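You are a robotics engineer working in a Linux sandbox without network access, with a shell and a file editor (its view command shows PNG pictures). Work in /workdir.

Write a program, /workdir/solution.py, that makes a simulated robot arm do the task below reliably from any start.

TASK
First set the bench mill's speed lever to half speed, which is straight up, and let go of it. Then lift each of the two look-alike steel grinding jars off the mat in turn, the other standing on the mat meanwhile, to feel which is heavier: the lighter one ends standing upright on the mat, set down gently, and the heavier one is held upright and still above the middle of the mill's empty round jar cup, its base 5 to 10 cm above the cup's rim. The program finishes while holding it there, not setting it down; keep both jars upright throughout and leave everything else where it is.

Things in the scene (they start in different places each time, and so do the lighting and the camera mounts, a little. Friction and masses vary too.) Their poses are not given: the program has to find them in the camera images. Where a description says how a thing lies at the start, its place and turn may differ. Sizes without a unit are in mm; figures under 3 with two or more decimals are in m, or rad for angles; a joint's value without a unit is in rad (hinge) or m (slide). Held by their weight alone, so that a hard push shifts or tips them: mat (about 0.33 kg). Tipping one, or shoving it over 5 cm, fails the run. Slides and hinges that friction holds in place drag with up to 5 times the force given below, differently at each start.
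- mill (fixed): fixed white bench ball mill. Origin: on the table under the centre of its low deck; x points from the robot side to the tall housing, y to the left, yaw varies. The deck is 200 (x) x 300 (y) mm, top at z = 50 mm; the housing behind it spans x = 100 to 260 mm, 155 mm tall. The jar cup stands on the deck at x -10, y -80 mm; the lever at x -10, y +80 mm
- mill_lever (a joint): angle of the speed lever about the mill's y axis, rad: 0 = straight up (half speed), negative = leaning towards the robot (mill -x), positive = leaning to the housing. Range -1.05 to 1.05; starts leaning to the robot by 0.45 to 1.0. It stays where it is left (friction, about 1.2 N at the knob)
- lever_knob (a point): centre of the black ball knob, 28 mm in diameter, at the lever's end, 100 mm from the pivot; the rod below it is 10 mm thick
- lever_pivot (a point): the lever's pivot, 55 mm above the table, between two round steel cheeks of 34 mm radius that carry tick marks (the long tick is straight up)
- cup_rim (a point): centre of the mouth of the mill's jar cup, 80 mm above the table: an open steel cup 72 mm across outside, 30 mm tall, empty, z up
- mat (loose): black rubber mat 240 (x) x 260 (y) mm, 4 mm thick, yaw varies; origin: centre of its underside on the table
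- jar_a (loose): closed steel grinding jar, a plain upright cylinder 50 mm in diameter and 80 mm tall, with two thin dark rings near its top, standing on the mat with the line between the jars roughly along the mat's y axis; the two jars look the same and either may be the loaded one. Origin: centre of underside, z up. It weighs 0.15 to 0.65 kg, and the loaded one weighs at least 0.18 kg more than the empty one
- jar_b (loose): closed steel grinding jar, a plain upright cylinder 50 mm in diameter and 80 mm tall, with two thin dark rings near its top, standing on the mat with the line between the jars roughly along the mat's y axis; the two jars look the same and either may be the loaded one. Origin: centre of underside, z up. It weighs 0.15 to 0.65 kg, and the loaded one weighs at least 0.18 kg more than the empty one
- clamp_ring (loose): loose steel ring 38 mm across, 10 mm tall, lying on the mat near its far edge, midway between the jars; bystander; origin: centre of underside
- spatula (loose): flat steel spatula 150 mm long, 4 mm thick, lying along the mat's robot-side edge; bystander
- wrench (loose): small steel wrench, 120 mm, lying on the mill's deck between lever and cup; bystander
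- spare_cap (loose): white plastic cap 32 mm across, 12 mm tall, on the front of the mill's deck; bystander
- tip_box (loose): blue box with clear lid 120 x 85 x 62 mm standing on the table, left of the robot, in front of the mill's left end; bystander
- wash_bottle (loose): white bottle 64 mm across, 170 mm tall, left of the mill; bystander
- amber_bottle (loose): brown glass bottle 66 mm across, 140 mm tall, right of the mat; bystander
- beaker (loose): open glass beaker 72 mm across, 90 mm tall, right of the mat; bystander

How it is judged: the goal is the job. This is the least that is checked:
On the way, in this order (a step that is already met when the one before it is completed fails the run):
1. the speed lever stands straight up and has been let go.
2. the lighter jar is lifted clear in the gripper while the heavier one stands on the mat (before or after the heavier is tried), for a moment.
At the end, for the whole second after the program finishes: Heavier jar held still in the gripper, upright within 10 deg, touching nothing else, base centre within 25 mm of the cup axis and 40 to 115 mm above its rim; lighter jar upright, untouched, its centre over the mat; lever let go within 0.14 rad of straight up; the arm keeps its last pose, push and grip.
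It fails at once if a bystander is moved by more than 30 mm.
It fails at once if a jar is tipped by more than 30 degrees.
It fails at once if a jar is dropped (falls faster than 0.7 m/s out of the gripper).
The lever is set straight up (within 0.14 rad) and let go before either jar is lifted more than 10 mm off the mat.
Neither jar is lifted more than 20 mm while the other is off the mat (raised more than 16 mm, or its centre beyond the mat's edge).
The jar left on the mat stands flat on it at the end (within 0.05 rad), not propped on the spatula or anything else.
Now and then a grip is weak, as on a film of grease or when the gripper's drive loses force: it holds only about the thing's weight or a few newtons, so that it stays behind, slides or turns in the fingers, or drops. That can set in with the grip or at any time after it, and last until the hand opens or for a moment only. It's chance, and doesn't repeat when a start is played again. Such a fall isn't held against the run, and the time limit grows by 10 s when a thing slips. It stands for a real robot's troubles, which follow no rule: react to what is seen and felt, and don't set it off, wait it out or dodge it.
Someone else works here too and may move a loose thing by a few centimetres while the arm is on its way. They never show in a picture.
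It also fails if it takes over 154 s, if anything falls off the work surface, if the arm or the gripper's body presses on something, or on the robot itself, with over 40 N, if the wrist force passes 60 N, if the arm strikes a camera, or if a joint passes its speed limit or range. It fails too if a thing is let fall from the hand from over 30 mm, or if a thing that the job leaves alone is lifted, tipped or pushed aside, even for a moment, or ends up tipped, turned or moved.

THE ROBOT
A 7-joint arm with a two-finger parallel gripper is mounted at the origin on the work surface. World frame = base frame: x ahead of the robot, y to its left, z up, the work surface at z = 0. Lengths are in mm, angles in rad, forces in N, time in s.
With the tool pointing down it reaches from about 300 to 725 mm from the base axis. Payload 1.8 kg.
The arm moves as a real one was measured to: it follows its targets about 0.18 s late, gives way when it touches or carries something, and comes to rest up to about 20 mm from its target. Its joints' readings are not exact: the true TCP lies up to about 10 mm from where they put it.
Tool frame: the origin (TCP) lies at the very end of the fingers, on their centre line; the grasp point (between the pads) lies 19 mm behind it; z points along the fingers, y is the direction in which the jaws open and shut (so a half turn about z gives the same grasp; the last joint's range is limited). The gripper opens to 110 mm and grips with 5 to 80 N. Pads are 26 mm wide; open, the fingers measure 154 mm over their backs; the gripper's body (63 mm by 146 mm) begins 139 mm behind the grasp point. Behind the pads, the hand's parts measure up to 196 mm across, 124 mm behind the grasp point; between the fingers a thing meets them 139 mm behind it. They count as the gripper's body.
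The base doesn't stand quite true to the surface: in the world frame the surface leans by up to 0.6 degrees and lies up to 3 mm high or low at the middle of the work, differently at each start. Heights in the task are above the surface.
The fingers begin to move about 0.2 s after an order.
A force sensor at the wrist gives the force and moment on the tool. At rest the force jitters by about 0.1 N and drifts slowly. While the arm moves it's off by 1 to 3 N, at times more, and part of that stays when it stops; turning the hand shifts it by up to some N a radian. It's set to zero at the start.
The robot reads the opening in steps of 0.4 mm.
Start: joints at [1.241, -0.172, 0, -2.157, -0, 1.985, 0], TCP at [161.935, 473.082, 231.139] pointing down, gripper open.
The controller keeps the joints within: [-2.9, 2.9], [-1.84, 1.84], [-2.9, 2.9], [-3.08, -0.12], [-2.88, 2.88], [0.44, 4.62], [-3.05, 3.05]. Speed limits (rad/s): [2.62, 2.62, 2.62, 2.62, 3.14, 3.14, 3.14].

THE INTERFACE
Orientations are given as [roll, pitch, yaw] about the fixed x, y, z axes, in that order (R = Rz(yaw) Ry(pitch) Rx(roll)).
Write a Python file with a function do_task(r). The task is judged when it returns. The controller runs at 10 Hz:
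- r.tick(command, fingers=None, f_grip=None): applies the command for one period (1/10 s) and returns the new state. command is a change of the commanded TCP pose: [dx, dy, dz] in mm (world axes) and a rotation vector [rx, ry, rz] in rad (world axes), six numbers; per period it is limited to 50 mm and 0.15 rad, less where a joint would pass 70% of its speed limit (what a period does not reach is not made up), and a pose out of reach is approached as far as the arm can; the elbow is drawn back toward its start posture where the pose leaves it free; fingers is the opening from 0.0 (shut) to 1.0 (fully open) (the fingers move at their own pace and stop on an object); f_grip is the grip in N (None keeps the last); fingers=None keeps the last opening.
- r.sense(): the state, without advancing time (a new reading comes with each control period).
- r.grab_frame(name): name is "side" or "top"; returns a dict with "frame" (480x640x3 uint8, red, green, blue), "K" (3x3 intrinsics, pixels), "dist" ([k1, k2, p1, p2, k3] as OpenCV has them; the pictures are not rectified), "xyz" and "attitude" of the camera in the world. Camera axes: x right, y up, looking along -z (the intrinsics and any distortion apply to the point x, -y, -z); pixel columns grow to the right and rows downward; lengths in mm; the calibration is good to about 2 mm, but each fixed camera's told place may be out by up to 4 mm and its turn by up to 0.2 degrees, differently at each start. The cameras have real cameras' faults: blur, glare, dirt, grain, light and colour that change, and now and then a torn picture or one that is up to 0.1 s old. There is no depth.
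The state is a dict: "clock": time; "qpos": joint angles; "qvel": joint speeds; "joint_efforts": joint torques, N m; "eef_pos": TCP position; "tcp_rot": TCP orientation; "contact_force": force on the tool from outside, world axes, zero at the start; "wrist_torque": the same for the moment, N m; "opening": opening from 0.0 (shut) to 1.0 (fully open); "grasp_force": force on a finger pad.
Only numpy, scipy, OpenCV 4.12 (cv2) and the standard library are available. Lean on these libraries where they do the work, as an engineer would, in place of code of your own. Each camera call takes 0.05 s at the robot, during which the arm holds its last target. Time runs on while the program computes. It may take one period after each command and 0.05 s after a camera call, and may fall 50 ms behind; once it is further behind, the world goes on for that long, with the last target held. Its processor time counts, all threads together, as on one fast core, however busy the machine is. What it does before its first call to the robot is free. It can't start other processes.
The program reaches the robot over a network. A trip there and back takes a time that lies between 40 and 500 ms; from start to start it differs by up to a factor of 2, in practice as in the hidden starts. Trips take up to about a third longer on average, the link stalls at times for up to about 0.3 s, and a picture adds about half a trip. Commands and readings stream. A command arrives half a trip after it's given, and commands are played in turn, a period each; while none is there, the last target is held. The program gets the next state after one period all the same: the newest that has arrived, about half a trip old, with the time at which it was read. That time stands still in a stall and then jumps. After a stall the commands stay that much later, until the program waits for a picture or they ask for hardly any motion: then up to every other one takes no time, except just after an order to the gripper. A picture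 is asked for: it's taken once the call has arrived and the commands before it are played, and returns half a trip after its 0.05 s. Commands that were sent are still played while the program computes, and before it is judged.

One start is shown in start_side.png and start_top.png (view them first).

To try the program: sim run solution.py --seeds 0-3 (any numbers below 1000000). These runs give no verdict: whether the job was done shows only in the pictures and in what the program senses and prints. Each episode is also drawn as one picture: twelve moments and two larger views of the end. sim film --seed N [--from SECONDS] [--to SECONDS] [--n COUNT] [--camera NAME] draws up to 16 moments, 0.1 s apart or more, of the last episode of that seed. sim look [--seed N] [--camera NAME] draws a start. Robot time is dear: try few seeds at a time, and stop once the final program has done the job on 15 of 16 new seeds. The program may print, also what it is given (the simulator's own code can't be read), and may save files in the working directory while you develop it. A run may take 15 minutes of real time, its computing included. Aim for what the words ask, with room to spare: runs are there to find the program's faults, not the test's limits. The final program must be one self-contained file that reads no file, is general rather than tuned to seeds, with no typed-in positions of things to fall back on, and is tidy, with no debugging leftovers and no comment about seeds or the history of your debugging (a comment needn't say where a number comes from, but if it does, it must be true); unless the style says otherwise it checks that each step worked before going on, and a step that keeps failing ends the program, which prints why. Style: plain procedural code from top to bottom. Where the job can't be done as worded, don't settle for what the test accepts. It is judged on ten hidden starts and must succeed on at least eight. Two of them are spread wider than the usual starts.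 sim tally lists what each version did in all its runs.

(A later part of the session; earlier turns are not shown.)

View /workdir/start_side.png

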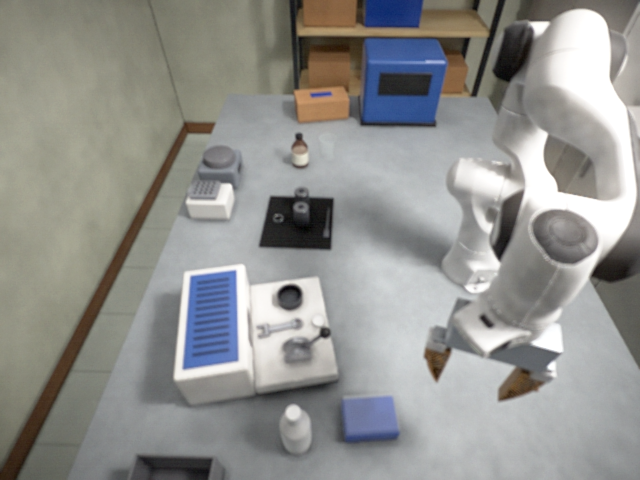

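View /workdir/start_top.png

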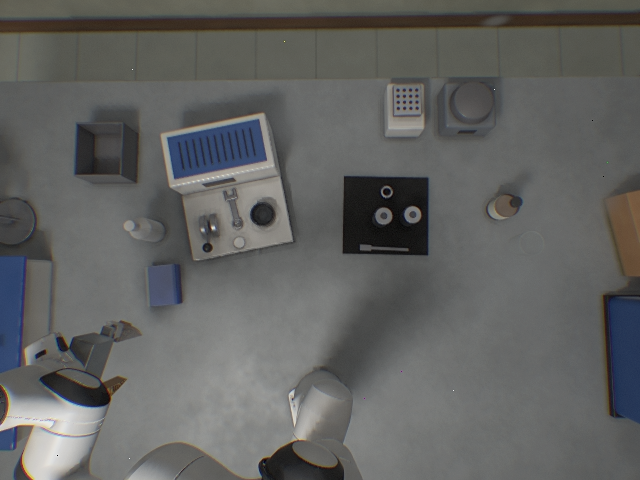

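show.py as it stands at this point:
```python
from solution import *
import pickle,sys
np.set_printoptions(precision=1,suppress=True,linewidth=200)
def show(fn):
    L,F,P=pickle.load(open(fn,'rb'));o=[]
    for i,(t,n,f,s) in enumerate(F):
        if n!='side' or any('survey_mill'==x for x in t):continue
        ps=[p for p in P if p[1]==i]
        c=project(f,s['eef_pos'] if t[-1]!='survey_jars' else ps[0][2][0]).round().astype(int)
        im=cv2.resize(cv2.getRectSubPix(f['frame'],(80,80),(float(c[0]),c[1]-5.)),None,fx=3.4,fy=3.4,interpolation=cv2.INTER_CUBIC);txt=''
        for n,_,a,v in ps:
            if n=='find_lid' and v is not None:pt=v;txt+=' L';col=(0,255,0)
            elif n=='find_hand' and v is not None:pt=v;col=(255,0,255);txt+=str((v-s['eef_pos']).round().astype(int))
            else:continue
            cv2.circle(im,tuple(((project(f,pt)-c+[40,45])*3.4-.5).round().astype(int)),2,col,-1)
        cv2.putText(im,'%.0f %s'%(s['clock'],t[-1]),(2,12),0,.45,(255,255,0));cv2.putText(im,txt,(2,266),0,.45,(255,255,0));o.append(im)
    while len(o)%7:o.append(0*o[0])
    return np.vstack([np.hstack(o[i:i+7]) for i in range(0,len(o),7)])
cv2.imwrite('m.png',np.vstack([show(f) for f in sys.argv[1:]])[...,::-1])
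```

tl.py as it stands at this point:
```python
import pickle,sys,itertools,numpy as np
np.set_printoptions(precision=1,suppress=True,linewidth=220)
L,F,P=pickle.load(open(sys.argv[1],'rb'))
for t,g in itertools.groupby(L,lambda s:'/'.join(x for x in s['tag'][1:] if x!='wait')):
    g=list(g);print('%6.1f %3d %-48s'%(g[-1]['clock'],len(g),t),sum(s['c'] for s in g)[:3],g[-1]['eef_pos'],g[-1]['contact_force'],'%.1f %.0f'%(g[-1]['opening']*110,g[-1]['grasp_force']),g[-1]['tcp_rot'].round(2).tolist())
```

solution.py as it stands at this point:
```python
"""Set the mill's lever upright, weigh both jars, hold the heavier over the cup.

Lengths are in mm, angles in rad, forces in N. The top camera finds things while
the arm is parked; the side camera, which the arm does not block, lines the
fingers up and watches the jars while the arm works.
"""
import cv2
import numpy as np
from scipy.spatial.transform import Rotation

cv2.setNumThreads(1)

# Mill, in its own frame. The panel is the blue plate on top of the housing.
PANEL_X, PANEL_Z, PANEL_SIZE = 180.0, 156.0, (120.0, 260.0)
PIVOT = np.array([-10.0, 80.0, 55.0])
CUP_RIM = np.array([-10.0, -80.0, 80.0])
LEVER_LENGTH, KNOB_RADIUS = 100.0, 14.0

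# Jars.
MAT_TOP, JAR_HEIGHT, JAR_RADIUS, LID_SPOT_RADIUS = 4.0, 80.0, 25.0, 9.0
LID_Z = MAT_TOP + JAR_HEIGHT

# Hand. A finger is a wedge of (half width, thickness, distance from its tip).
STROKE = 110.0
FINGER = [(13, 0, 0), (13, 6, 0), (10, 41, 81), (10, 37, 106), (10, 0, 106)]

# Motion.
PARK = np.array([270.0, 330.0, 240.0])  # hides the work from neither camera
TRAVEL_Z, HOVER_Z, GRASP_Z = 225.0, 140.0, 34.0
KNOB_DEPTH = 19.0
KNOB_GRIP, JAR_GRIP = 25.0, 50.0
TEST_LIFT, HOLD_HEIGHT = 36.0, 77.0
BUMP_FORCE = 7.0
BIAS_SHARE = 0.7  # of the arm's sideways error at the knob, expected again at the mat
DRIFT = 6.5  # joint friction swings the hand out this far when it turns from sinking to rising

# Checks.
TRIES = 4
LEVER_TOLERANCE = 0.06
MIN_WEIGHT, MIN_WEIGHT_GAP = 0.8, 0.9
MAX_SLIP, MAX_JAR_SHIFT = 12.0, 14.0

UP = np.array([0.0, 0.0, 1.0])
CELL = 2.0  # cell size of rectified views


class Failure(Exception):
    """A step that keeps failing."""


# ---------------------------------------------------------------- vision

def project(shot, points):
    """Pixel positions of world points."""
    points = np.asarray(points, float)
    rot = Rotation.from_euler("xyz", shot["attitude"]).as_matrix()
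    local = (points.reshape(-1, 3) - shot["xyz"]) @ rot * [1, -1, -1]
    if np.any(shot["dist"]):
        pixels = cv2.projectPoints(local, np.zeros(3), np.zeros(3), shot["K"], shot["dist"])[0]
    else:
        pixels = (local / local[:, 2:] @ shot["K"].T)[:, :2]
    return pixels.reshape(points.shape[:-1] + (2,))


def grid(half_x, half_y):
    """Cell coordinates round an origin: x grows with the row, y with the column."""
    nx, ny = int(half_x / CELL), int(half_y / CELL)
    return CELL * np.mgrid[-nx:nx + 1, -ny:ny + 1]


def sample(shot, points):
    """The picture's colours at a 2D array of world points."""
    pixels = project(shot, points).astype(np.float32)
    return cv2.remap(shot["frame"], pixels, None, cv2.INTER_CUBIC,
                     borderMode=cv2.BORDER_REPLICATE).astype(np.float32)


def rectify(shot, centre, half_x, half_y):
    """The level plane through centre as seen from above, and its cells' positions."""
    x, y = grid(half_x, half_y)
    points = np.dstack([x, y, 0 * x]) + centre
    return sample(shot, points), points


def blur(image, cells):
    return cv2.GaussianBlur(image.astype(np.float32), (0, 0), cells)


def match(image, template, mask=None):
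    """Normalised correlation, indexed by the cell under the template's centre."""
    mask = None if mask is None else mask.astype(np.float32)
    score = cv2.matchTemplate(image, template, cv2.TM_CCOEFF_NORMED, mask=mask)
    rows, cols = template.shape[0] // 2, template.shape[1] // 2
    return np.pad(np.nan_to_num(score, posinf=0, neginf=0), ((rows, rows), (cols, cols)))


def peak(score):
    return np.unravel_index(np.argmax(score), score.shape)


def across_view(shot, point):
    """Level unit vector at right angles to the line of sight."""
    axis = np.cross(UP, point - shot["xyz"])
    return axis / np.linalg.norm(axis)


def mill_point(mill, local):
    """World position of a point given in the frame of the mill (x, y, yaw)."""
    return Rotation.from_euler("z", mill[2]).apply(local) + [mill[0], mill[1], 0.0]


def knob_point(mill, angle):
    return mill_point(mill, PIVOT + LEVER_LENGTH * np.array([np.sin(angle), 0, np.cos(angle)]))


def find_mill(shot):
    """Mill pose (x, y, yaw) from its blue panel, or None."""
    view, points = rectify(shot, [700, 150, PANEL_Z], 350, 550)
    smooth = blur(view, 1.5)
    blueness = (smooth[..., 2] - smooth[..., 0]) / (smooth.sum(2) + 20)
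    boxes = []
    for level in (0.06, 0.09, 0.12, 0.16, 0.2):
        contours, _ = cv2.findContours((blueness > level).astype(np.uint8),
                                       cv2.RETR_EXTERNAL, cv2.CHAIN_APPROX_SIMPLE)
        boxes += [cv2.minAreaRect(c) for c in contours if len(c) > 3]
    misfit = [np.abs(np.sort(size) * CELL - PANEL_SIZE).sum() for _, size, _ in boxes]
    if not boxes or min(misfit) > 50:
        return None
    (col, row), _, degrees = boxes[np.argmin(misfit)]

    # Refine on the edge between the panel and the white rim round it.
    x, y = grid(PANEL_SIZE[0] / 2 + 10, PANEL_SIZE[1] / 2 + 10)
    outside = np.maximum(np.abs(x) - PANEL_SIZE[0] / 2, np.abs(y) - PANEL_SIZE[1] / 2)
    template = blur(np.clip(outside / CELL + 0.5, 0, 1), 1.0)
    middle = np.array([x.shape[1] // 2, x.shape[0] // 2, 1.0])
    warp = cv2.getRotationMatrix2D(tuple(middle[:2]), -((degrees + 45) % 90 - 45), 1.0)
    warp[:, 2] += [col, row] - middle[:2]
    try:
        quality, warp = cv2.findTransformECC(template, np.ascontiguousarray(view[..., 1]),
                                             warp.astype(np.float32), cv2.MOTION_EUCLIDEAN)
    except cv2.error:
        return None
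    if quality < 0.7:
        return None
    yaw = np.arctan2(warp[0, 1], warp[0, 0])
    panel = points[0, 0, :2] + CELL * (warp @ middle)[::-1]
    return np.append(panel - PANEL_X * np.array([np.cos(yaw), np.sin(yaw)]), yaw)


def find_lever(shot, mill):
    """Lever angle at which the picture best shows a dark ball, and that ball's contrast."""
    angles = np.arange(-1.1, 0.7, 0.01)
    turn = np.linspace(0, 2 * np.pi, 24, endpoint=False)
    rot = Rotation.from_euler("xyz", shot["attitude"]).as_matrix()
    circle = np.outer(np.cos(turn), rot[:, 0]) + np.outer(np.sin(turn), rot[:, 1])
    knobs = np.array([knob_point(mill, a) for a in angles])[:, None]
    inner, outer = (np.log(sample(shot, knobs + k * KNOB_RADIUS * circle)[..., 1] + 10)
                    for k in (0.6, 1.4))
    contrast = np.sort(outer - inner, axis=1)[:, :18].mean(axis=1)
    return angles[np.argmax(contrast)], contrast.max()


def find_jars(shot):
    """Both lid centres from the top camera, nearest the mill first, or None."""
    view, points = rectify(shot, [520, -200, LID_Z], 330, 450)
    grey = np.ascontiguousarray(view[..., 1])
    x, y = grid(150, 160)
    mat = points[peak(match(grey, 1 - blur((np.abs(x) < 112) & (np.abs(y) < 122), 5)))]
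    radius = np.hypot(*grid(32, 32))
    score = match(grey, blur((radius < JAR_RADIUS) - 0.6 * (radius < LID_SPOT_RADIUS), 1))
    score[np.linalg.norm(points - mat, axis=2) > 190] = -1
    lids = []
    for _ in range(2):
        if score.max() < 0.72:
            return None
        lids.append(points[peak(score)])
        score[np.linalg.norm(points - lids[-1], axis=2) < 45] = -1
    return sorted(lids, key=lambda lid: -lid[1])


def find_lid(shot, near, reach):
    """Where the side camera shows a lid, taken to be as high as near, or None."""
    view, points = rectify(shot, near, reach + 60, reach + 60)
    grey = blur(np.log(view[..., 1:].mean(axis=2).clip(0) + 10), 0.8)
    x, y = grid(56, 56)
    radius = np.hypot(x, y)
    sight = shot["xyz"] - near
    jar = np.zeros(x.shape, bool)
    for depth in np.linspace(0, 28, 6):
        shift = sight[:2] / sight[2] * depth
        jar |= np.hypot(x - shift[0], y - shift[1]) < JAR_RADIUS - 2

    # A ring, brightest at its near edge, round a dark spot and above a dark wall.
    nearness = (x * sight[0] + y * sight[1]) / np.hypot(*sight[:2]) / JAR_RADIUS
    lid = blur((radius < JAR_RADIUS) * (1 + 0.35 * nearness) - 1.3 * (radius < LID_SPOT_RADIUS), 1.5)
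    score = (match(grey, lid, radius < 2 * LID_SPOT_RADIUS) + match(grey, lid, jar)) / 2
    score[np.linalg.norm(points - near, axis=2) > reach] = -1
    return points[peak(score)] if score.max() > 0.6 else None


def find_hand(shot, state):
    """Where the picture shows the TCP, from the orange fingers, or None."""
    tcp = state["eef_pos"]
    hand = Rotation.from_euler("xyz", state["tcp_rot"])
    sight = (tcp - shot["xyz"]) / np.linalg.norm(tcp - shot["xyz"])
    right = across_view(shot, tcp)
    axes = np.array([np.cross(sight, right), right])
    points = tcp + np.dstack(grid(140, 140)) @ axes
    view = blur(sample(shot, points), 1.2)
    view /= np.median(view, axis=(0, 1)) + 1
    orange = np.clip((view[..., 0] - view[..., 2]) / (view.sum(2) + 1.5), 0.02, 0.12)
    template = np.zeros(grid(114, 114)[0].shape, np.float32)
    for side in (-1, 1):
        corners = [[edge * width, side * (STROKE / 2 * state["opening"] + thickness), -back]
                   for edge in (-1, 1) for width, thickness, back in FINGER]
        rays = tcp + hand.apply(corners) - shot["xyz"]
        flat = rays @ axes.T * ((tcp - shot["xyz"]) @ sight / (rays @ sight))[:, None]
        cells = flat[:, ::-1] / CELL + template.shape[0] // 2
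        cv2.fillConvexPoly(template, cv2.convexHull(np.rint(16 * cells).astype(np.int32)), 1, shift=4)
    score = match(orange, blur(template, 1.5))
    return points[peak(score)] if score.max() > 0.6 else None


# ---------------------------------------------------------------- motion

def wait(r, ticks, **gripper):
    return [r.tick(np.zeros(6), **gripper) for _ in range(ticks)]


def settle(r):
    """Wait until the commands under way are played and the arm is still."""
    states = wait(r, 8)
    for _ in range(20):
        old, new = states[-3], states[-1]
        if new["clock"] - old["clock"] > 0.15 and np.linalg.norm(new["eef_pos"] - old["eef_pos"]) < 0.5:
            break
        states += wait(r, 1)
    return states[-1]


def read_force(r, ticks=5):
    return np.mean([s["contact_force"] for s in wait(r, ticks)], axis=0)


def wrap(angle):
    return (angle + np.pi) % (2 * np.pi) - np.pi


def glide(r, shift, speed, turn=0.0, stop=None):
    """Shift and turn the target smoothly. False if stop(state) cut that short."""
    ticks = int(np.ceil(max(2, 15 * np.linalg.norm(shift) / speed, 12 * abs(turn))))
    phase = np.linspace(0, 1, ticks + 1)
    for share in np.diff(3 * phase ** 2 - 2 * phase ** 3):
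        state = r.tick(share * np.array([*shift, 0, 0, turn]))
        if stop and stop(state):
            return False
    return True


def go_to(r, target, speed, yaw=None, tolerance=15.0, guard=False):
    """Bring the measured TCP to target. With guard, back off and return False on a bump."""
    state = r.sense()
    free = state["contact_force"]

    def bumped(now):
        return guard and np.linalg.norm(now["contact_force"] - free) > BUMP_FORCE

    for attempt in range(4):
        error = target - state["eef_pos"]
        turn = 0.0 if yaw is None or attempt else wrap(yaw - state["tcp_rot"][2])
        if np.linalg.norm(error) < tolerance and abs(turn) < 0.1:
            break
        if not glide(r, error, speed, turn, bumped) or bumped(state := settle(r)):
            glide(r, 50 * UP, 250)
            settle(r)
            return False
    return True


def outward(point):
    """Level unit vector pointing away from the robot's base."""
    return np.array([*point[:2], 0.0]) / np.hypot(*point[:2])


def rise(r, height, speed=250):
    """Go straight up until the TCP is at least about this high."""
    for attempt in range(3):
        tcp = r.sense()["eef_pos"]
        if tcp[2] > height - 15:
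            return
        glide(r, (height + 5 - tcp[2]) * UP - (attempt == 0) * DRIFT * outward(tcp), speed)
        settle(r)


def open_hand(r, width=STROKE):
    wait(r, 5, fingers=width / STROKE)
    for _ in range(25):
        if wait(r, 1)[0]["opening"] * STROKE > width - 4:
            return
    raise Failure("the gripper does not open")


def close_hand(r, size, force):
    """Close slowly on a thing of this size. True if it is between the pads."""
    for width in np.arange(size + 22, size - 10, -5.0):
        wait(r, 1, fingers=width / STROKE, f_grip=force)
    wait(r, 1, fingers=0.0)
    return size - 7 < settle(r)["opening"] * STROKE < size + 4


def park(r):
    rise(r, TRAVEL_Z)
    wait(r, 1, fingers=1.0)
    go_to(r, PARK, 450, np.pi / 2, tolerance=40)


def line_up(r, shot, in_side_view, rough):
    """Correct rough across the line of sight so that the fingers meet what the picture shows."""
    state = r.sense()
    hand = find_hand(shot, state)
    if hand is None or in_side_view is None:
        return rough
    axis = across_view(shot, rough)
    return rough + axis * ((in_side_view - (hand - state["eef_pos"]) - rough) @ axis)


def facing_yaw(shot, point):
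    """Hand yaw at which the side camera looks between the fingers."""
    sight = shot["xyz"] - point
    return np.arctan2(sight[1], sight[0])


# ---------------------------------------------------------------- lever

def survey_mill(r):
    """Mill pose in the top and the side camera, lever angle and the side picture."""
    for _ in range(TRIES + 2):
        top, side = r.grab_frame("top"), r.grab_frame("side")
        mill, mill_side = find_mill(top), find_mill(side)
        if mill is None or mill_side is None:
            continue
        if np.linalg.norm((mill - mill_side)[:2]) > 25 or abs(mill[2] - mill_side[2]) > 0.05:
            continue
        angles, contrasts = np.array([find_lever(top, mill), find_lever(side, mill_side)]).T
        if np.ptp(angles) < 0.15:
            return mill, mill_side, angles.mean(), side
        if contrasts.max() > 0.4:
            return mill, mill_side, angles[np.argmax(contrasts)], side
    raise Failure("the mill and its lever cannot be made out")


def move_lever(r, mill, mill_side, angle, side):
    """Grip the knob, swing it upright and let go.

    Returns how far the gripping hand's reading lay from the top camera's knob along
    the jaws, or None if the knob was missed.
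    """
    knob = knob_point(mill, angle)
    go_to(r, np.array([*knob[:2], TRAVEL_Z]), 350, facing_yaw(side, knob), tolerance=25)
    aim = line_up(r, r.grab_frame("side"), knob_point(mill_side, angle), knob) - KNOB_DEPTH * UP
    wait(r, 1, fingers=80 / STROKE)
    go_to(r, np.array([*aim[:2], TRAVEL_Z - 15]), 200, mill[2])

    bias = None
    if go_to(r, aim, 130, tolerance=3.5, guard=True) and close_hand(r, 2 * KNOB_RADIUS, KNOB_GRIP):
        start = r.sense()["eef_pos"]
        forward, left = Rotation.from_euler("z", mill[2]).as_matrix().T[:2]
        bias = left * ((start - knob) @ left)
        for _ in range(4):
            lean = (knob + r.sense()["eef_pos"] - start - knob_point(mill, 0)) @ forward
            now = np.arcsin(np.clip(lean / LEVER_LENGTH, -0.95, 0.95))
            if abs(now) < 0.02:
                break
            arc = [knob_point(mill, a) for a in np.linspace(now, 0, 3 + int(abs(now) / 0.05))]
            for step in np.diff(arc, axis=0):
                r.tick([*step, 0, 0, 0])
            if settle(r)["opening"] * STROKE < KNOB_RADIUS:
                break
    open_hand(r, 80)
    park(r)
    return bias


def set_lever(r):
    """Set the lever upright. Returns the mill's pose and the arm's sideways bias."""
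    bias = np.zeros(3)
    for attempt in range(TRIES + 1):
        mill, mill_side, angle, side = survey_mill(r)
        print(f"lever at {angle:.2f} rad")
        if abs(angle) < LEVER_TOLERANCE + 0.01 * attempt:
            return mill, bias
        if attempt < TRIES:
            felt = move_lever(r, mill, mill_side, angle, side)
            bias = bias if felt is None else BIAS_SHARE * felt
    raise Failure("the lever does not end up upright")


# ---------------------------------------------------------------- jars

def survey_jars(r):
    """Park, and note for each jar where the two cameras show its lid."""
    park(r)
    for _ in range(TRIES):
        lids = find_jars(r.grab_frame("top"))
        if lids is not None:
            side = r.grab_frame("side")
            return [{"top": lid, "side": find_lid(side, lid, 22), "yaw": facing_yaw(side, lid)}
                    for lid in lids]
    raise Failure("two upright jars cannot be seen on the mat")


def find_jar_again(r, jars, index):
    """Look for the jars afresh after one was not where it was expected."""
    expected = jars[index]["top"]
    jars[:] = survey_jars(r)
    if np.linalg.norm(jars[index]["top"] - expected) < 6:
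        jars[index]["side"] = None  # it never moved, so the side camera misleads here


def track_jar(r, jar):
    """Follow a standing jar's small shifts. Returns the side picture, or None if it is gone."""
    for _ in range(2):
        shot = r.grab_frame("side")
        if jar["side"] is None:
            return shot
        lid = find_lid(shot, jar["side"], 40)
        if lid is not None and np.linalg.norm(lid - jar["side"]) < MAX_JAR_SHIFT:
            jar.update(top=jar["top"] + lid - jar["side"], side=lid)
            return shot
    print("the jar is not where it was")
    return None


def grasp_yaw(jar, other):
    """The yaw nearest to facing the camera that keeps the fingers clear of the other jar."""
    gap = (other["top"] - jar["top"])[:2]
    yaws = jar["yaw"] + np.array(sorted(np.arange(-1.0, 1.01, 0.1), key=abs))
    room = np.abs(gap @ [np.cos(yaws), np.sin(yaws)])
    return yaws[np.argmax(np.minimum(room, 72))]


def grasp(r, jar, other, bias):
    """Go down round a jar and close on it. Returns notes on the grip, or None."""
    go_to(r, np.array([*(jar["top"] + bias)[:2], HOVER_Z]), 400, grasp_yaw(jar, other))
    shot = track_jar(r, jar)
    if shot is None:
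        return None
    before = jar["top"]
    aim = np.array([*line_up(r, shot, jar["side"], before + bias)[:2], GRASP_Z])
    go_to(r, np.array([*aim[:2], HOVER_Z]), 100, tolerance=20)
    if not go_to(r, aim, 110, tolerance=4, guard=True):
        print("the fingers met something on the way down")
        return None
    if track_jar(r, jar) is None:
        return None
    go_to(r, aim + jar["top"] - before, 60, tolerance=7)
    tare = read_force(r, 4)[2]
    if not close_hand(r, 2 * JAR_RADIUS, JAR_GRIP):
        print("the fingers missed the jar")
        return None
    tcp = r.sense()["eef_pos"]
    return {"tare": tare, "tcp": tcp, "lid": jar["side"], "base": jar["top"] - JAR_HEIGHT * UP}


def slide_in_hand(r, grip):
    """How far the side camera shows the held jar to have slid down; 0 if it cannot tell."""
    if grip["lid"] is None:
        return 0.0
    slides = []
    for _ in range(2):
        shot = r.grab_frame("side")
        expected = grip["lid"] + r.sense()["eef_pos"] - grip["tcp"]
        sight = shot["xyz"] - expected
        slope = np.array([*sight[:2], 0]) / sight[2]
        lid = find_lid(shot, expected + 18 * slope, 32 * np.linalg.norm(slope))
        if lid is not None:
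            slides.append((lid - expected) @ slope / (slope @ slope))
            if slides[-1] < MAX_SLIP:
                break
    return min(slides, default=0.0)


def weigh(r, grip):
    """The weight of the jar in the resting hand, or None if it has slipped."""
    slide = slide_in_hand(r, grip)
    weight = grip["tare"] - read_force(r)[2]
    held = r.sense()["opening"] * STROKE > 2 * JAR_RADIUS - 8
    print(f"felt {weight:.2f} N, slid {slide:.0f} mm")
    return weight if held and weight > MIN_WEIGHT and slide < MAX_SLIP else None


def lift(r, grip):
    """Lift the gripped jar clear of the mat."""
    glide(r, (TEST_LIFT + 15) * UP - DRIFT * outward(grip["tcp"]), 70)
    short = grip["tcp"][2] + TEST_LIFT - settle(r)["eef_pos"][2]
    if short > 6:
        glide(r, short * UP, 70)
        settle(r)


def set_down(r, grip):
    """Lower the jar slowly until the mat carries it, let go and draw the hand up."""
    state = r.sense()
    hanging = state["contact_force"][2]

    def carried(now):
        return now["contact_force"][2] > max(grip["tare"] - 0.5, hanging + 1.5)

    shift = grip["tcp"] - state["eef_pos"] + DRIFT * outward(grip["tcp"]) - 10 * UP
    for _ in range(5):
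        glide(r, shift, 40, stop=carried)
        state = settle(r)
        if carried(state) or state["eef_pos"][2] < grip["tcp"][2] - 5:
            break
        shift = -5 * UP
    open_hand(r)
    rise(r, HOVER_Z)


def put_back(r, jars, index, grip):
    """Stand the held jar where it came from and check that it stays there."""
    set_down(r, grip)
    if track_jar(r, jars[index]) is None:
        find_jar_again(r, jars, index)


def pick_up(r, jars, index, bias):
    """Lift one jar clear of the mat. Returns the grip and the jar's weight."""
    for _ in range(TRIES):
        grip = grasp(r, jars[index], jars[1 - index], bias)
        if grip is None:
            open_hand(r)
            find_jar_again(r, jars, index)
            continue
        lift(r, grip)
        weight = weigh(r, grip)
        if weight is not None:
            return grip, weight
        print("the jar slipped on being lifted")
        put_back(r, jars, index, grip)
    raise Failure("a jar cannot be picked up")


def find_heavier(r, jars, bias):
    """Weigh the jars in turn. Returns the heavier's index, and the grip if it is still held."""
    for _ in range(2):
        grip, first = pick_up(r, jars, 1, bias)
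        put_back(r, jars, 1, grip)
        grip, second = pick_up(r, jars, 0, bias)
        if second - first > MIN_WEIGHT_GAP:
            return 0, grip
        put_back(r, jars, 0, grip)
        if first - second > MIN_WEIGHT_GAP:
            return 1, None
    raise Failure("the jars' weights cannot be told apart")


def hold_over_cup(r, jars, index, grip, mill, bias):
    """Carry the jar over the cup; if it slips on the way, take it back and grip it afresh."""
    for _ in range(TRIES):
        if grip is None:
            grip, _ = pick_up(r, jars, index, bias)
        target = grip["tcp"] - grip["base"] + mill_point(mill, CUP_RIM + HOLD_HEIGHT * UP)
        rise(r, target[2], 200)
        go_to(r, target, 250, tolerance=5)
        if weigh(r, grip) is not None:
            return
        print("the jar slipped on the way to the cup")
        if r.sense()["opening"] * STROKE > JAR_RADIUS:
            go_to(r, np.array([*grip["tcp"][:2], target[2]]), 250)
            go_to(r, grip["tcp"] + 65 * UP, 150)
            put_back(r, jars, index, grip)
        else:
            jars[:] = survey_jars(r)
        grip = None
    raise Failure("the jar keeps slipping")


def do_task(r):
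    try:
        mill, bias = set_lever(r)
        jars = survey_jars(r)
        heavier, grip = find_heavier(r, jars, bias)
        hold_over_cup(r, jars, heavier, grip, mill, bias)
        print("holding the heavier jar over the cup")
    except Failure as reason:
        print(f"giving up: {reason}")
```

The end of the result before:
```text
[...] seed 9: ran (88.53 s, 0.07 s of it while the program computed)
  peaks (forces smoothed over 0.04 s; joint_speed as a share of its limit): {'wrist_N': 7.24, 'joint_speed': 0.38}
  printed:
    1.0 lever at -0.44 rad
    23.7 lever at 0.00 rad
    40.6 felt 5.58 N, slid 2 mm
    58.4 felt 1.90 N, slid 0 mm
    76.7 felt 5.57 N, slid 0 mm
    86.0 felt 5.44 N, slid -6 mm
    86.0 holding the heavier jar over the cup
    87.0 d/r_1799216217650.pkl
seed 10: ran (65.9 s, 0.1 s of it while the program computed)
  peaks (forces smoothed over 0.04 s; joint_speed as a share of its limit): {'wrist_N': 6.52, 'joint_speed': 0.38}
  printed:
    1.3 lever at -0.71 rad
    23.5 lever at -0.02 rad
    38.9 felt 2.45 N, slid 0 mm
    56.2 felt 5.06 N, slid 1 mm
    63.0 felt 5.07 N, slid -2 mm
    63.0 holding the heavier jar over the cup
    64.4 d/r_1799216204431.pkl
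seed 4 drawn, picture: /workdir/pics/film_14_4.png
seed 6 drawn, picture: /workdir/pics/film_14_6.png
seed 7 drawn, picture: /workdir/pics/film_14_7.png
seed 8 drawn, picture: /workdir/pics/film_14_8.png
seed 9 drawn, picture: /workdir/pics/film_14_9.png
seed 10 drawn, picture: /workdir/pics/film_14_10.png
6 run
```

```bash
cd /workdir; cat > fin.py <<'E'
from solution import *
import pickle,sys
np.set_printoptions(precision=1,suppress=True,linewidth=200)
o=[]
for fn in sys.argv[1:]:
    L,F,P=pickle.load(open(fn,'rb'))
    ms=[v for n,i,a,v in P if n=='find_mill' and F[i][1]=='side' and v is not None][-1]
    f=F[-1][2];cup=mill_point(ms,CUP_RIM);ideal=cup+UP*(HOLD_HEIGHT+80)
    lid=find_lid(f,ideal,40)
    c=project(f,cup+UP*60).round();Z=3
    im=cv2.resize(cv2.getRectSubPix(f['frame'],(110,150),(c[0]-.5,c[1]+24.5)),None,fx=Z,fy=Z,interpolation=cv2.INTER_CUBIC)
    px=lambda p:((project(f,p)-c+[55,50]+.5)*Z-.5).round().astype('i4')
    t=np.linspace(0,6.283,24);ci=np.c_[np.cos(t),np.sin(t),0*t]
    for p,rad in((cup,36),(ideal,25),(ideal-80*UP,25)):cv2.polylines(im,[px(p+rad*ci)],True,(0,255,0))
    cv2.line(im,tuple(px(knob_point(ms,0))),tuple(px(mill_point(ms,PIVOT))),(255,0,0))
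    J=[v for n,i,a,v in P if n=='find_jars' and v is not None][0];mid=(J[0]+J[1])/2
    row=[im]
    for g in(F[0][2],F[-2][2]):row.append(cv2.resize(rectify(g,mid*[1,1,0],220,165)[0].clip(0,255).astype('u1')[::-1,::-1],(330,450)))
    o.append(np.hstack(row))
    op=[s['opening']*110 for s in L if s['tag'][-3:-1]==['weigh','read_force']]
    print(fn,'lid-ideal',None if lid is None else lid-ideal,'lever end %.2f'%find_lever(f,ms)[0],'tilt %.1f'%np.degrees(np.arccos(-Rotation.from_euler('xyz',L[-1]['tcp_rot']).as_matrix()[2,2])),'open',min(op,default=0),'unseen',sum(v is None for n,i,a,v in P))
if len(o)%2:o.append(0*o[0])
cv2.imwrite('m.png',np.vstack([np.hstack(o[i:i+2]) for i in range(0,len(o),2)])[...,::-1])
E
python3 fin.py d/r_*; sim tally
```

View /workdir/m.png

```text
d/r_1799216132842.pkl lid-ideal [-6.  0.  0.] lever end -0.01 tilt 0.9 open 47.304977375565606 unseen 0
d/r_1799216138291.pkl lid-ideal [-4. -8.  0.] lever end 0.01 tilt 0.9 open 47.304977375565606 unseen 0
d/r_1799216159199.pkl lid-ideal [ -4. -14.   0.] lever end 0.00 tilt 2.4 open 46.95457013574661 unseen 0
d/r_1799216160228.pkl lid-ideal [ 2. -8.  0.] lever end -0.01 tilt 1.4 open 47.304977375565606 unseen 0
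d/r_1799216204431.pkl lid-ideal [ -4. -12.   0.] lever end -0.01 tilt 0.6 open 47.304977375565606 unseen 0
d/r_1799216217650.pkl lid-ideal [ -2. -12.   0.] lever end 0.01 tilt 0.4 open 46.95457013574661 unseen 0
version 1, cap.py: 2 runs, on seeds 0-1; peak wrist force 0 N, highest fall 0 mm, largest shift of a thing to be left alone 0 mm
version 2, e1.py: 2 runs, on seeds 0-1; peak wrist force 9 N, highest fall 0 mm, largest shift of a thing to be left alone 0 mm
version 3, dev.py: 4 runs, on seeds 2-5; peak wrist force 7 N, highest fall 0 mm, largest shift of a thing to be left alone 0 mm
version 4, dev.py: 6 runs, on seeds 4,6-10; peak wrist force 7 N, highest fall 0 mm, largest shift of a thing to be left alone 0 mm
The program as it stands hasn't run.
```

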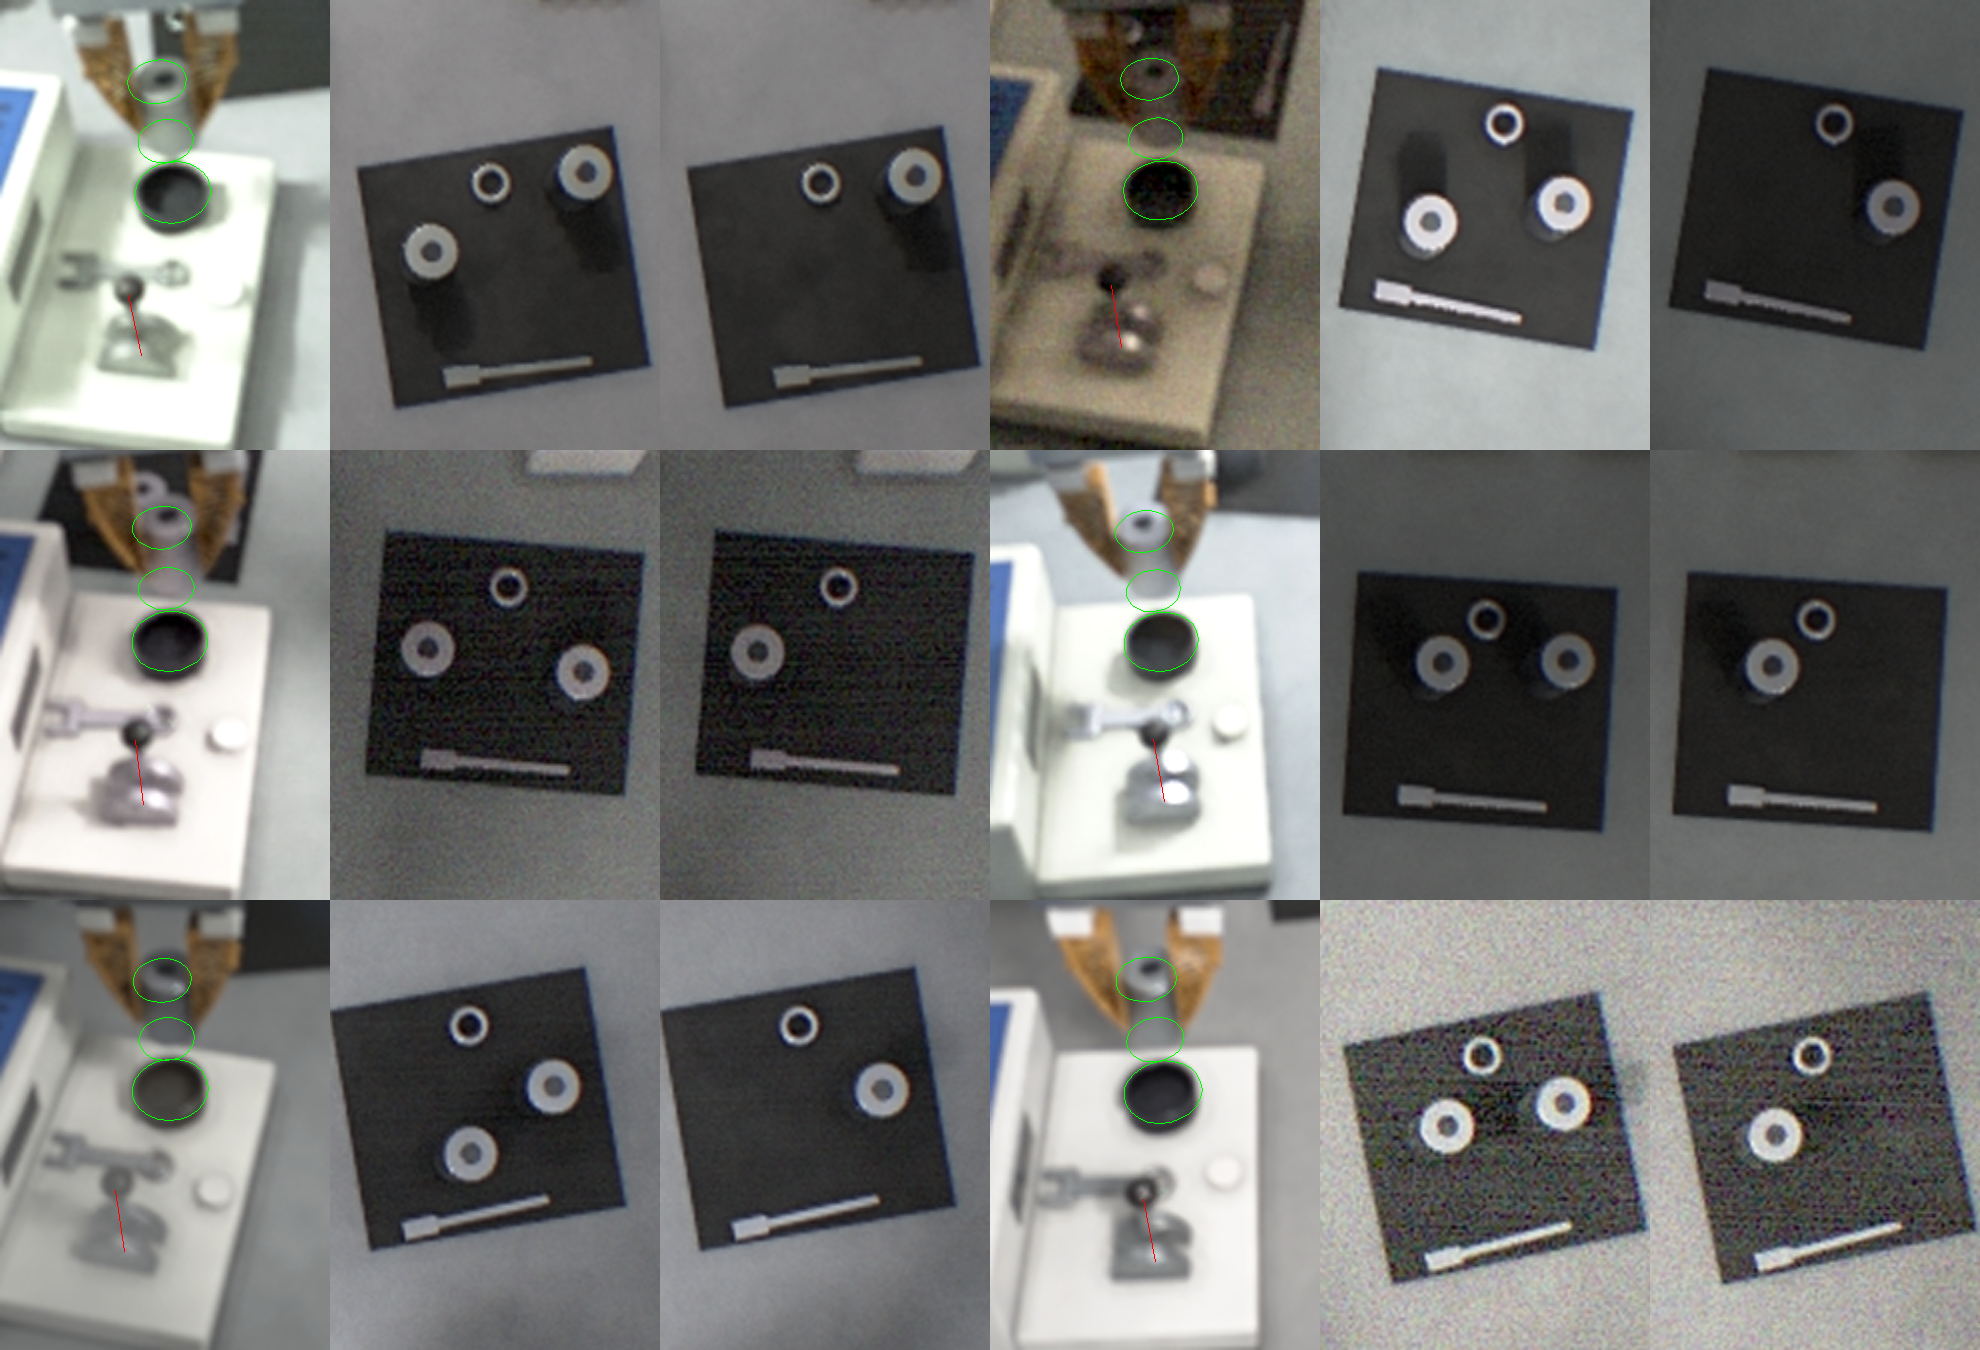

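```bash
cd /workdir; python3 - <<'E'
s=open('solution.py').read()
def sub(a,b,new):
    global s
    i=s.index(a);j=s.index(b,i) if b else len(s);s=s[:i]+new+s[j:]
def rep(a,b):
    global s
    assert s.count(a)==1,a
    s=s.replace(a,b)
rep("36.0, 77.0","36.0, 74.0")
rep("MAX_SLIP, MAX_JAR_SHIFT = 12.0, 14.0","MAX_SLIP, MAX_JAR_SHIFT = 9.0, 14.0")
rep("LEVER_LENGTH, KNOB","CUP_APPROACH = CUP_RIM - [0.0, 140.0, 0.0]  # from here a jar passes the housing safely\nLEVER_LENGTH, KNOB")
rep('''def outward(point):''','''def travel(r, waypoints, speed):
    """Pass roughly through the waypoints and come to rest."""
    for shift in np.diff([r.sense()["eef_pos"], *waypoints], axis=0):
        glide(r, shift, speed)
    settle(r)


def outward(point):''')
rep('''    go_to(r, np.array([*(jar["top"] + bias)[:2], HOVER_Z]), 400, grasp_yaw(jar, other))
''','''    hover = np.array([*(jar["top"] + bias)[:2], HOVER_Z])
    if r.sense()["eef_pos"][2] > HOVER_Z + 50:
        travel(r, [hover + 65 * UP, hover], 450)
    go_to(r, hover, 300, grasp_yaw(jar, other))
''')
sub("    for _ in range(TRIES):\n        lids = find_jars","    raise Failure(\"two upright",'''    for attempt in range(TRIES + 2):
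        lids = find_jars(r.grab_frame("top"))
        if lids is None:
            continue
        side = r.grab_frame("side")
        jars = [{"top": lid, "side": find_lid(side, lid, 22), "yaw": facing_yaw(side, lid)}
                for lid in lids]
        if attempt > 0 or all(jar["side"] is not None for jar in jars):
            return jars
''')
sub("    def carried(now):","    open_hand(r)\n    rise(r, HOVER_Z)",'''    def carried(now):
        height, force = now["eef_pos"][2] - grip["tcp"][2], now["contact_force"][2]
        if height > 4:  # only a jar that has slid down touches this early: ask for a clear push
            return force > grip["tare"] + 3
        return height < -5 or force > max(grip["tare"] - 0.5, hanging + 1)

    shift = grip["tcp"] - state["eef_pos"] + DRIFT * outward(grip["tcp"]) - 10 * UP
    for _ in range(8):
        glide(r, shift, 40, stop=carried)
        state = settle(r)
        if carried(state):
            break
        shift = (min(grip["tcp"][2] - state["eef_pos"][2], 0) - 4) * UP
    else:
        raise Failure("the jar does not come to stand on the mat")
''')
rep('''        if weight is not None:
            return grip, weight
        print("the jar slipped on being lifted")''','''        if weight is not None and r.sense()["grasp_force"] > JAR_GRIP / 2:
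            return grip, weight
        print("the grip did not hold")''')
rep('''        rise(r, target[2], 200)
        go_to(r, target, 250, tolerance=5)
''','''        beside = target + mill_point(mill, CUP_APPROACH) - mill_point(mill, CUP_RIM)
        above = np.array([*grip["tcp"][:2], target[2]])
        travel(r, [above, beside, target], 300)
        go_to(r, target, 100, tolerance=5)
''')
rep('''            go_to(r, np.array([*grip["tcp"][:2], target[2]]), 250)
            go_to(r, grip["tcp"] + 65 * UP, 150)
''','''            travel(r, [beside, above], 300)
            go_to(r, grip["tcp"] + 65 * UP, 150, tolerance=8)
''')
rep("def rise(r, height, speed=250):","def rise(r, height):")
rep("DRIFT * outward(tcp), speed)","DRIFT * outward(tcp), 250)")
open('solution.py','w').write(s)
E
cat > inj.txt <<'E'

_n={}
def _c(k):
    _n[k]=_n.get(k,0)+1;return _n[k]
_sj=survey_jars
def survey_jars(r):
    j=_sj(r)
    if _c('s')==1:
        for k in('top','side'):j[1][k]=j[1][k]+[-15,22,0]
    return j
_lift=lift
def lift(r,g):
    if _c('l')==2:
        wait(r,10,fingers=54/110);glide(r,30*UP,70);settle(r);wait(r,10,fingers=0.);glide(r,15*UP,70);settle(r)
    else:_lift(r,g)
E
cat > inj2.txt <<'E'

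_n={}
def _c(k):
    _n[k]=_n.get(k,0)+1;return _n[k]
_hold=hold_over_cup
def hold_over_cup(r,jars,index,grip,mill,bias):
    if grip is None: grip,_=pick_up(r,jars,index,bias)
    go_to(r,grip['tcp']-3*UP,40,tolerance=6);wait(r,10,fingers=56/110);glide(r,32*UP-DRIFT*outward(grip['tcp']),70);settle(r);wait(r,10,fingers=0.);print('raised in grip',r.sense()['eef_pos']-grip['tcp'])
    _hold(r,jars,index,grip,mill,bias)
E
mv d/r_* old/; cat solution.py inj.txt wrap.txt > inj1.py;  cat solution.py inj2.txt wrap.txt > inj2.py; sim run inj1.py --seeds 7; sim run inj2.py --seeds 10; python3 fin.py d/r_*; sim tally | tail -3
```

```text
seed 7: ran (99.52 s, 0.2 s of it while the program computed)
  peaks (forces smoothed over 0.04 s; joint_speed as a share of its limit): {'wrist_N': 8.17, 'joint_speed': 0.38}
  printed:
    1.1 lever at -0.62 rad
    24.3 lever at 0.01 rad
    32.0 the jar is not where it was
    54.4 felt 1.93 N, slid 0 mm
    74.8 felt 5.59 N, slid 24 mm
    74.8 the grip did not hold
    92.3 felt 5.73 N, slid 1 mm
    96.8 felt 5.73 N, slid -0 mm
    96.8 holding the heavier jar over the cup
    98.0 d/r_1799216406981.pkl
seed 7 drawn, picture: /workdir/pics/film_15_7.png
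1 run
seed 10: ran (94.74 s, 0.17 s of it while the program computed)
  peaks (forces smoothed over 0.04 s; joint_speed as a share of its limit): {'wrist_N': 7.64, 'joint_speed': 0.38}
  printed:
    1.3 lever at -0.71 rad
    23.5 lever at -0.01 rad
    40.5 felt 2.33 N, slid 0 mm
    40.5 the grip did not hold
    58.6 felt 2.41 N, slid 0 mm
    75.8 felt 5.31 N, slid 1 mm
    84.4 raised in grip [ 6.50233294 -3.96460597 23.6540302 ]
    91.8 felt 5.25 N, slid 0 mm
    91.8 holding the heavier jar over the cup
    93.2 d/r_1799216496945.pkl
seed 10 drawn, picture: /workdir/pics/film_16_10.png
1 run
d/r_1799216406981.pkl lid-ideal [-4. -2.  0.] lever end -0.01 tilt 0.9 open 46.95457013574661 unseen 0
d/r_1799216496945.pkl lid-ideal None lever end -0.01 tilt 0.2 open 39.596018099547514 unseen 2
version 5, inj1.py: 1 runs, on seeds 7; peak wrist force 8 N, highest fall 0 mm, largest shift of a thing to be left alone 0 mm
version 6, inj2.py: 1 runs, on seeds 10; peak wrist force 8 N, highest fall 0 mm, largest shift of a thing to be left alone 0 mm
The program as it stands hasn't run.
```

```bash
cd /workdir; python3 show.py d/r_1799216496945.pkl; python3 tl.py d/r_1799216496945.pkl | awk '$1>33 && $1<47 || $1>74'
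```

View /workdir/m.png

```text
  33.1   9 pick_up/grasp/go_to/settle                       [0. 0. 0.] [ 475.  -291.2   40.1] [-0.1 -0.2 -0.2] 110.0 0 [-3.11, -0.01, 1.57]
  33.3   2 pick_up/grasp/go_to/glide                        [ 1.1  3.5 -6.1] [ 475.1 -291.    40. ] [-0.3 -0.3  0.1] 110.0 0 [-3.12, -0.01, 1.57]
  34.4  11 pick_up/grasp/go_to/settle                       [0. 0. 0.] [ 478.  -286.2   35.8] [-0.1 -0.5  0.1] 110.0 0 [-3.12, -0.02, 1.58]
  35.6   4 pick_up/grasp/read_force                         [0. 0. 0.] [ 478.5 -285.5   35.6] [-0.1 -0.5  0.2] 110.0 0 [-3.12, -0.02, 1.58]
  36.4   8 pick_up/grasp/close_hand                         [0. 0. 0.] [ 478.4 -285.6   35.5] [ 0.2 -0.3  0.1] 76.0 0 [-3.12, -0.02, 1.58]
  37.2   8 pick_up/grasp/close_hand/settle                  [0. 0. 0.] [ 478.2 -285.8   35.5] [-1.4  0.1  4.3] 47.0 50 [-3.12, -0.02, 1.58]
  38.4  12 pick_up/lift/glide                               [-5.6  3.3 51. ] [ 481.5 -287.4   42.4] [ 0.2 -0.4 -2.5] 47.0 50 [-3.13, -0.01, 1.59]
  39.3   9 pick_up/lift/settle                              [0. 0. 0.] [ 480.9 -286.5   75.2] [-0.2 -0.4 -2.3] 47.0 50 [3.14, -0.01, 1.59]
  40.5   5 pick_up/weigh/read_force                         [0. 0. 0.] [ 480.3 -286.5   75.1] [ 0.3 -1.  -2.2] 39.6 47 [3.14, -0.01, 1.59]
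  42.4  19 pick_up/put_back/set_down/glide                  [  3.5  -2.6 -49.6] [ 473.3 -283.3   47.1] [-0.2  0.1 -2.1] 39.2 47 [-3.12, -0.02, 1.59]
  43.2   8 pick_up/put_back/set_down/settle                 [0. 0. 0.] [ 474.  -283.2   38.4] [-1.9  1.3  2.6] 39.2 47 [-3.12, -0.02, 1.59]
  44.2  10 pick_up/put_back/set_down/open_hand              [0. 0. 0.] [ 475.7 -284.7   37.5] [-0.  -0.5  0. ] 109.0 0 [-3.12, -0.02, 1.59]
  44.9   7 pick_up/put_back/set_down/rise/glide             [ -5.6   3.3 107.5] [ 475.7 -284.9   37.5] [ 0.  -0.3 -0.6] 110.0 0 [-3.12, -0.02, 1.59]
  46.1  12 pick_up/put_back/set_down/rise/settle            [0. 0. 0.] [ 478.4 -284.8  142.7] [ 0.1 -0.4 -0. ] 110.0 0 [3.13, -0.01, 1.59]
  74.6   9 pick_up/lift/settle                              [0. 0. 0.] [ 412.4 -210.    70.5] [ 0.2 -0.2 -5.2] 46.3 50 [-3.13, -0.01, 1.55]
  75.8   5 pick_up/weigh/read_force                         [0. 0. 0.] [ 412.4 -210.    70.5] [ 0.  -0.2 -5.1] 46.3 50 [-3.13, -0.01, 1.55]
  77.3  15 go_to/glide                                      [  3.7  -0.8 -38.9] [ 406.2 -206.4   57.6] [-0.3 -0.4 -5.2] 46.3 50 [-3.11, -0.02, 1.55]
  78.1   8 go_to/settle                                     [0. 0. 0.] [ 408.  -206.8   39.4] [-0.1 -0.3 -5. ] 46.3 50 [-3.11, -0.03, 1.55]
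  78.6   5 go_to/glide                                      [ 8.1 -4.  -7.8] [ 408.  -206.8   39.4] [-0.2 -0.2 -4.8] 46.3 50 [-3.11, -0.03, 1.55]
  79.4   8 go_to/settle                                     [0. 0. 0.] [ 410.6 -208.    34.9] [-2.7  1.3  0.5] 46.3 50 [-3.11, -0.02, 1.55]
  79.7   3 go_to/glide                                      [ 5.6 -2.8 -3.4] [ 410.6 -208.    34.9] [-2.7  1.   0.2] 46.3 50 [-3.11, -0.02, 1.55]
  80.7  10 go_to/settle                                     [0. 0. 0.] [ 412.9 -209.1   34.9] [-4.1  2.   2.7] 46.3 50 [-3.12, -0.02, 1.54]
  81.7  10                                                  [0. 0. 0.] [ 416.4 -211.7   34.9] [-2.4  1.1  1.3] 56.1 1 [-3.12, -0.02, 1.54]
  82.4   7 glide                                            [-5.8  2.9 32. ] [ 416.6 -211.7   35. ] [-3.2  1.1  1.8] 56.1 2 [-3.12, -0.02, 1.54]
  83.4  10 settle                                           [0. 0. 0.] [ 423.2 -215.4   58.4] [-1.  -0.1 -1. ] 56.1 0 [-3.14, -0.01, 1.54]
  84.4  10                                                  [0. 0. 0.] [ 422.6 -214.8   58.2] [ 0.2 -0.9 -2.8] 46.3 49 [-3.14, -0.01, 1.54]
  87.1  27 hold_over_cup/travel/glide                       [158.2 341.  126.3] [558.2  -4.5 179.2] [ 0.3 -1.8 -4.9] 46.3 49 [-3.14, -0.02, 1.55]
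  88.6  15 hold_over_cup/travel/settle                      [0. 0. 0.] [578.8 127.  179.5] [ 0.   0.  -4.9] 46.3 49 [-3.14, -0.01, 1.54]
  88.8   2 hold_over_cup/go_to/glide                        [ 2.  -0.8  5.1] [579.1 126.2 179.4] [-0.  -0.4 -5. ] 46.3 49 [-3.14, -0.01, 1.54]
  89.8  10 hold_over_cup/go_to/settle                       [0. 0. 0.] [581.8 123.6 185. ] [ 0.  -0.1 -5.1] 46.3 49 [-3.14, -0.0, 1.53]
  91.8   5 hold_over_cup/weigh/read_force                   [0. 0. 0.] [581.9 122.9 184.7] [ 0.  -0.  -4.9] 46.3 49 [-3.14, 0.0, 1.53]
```

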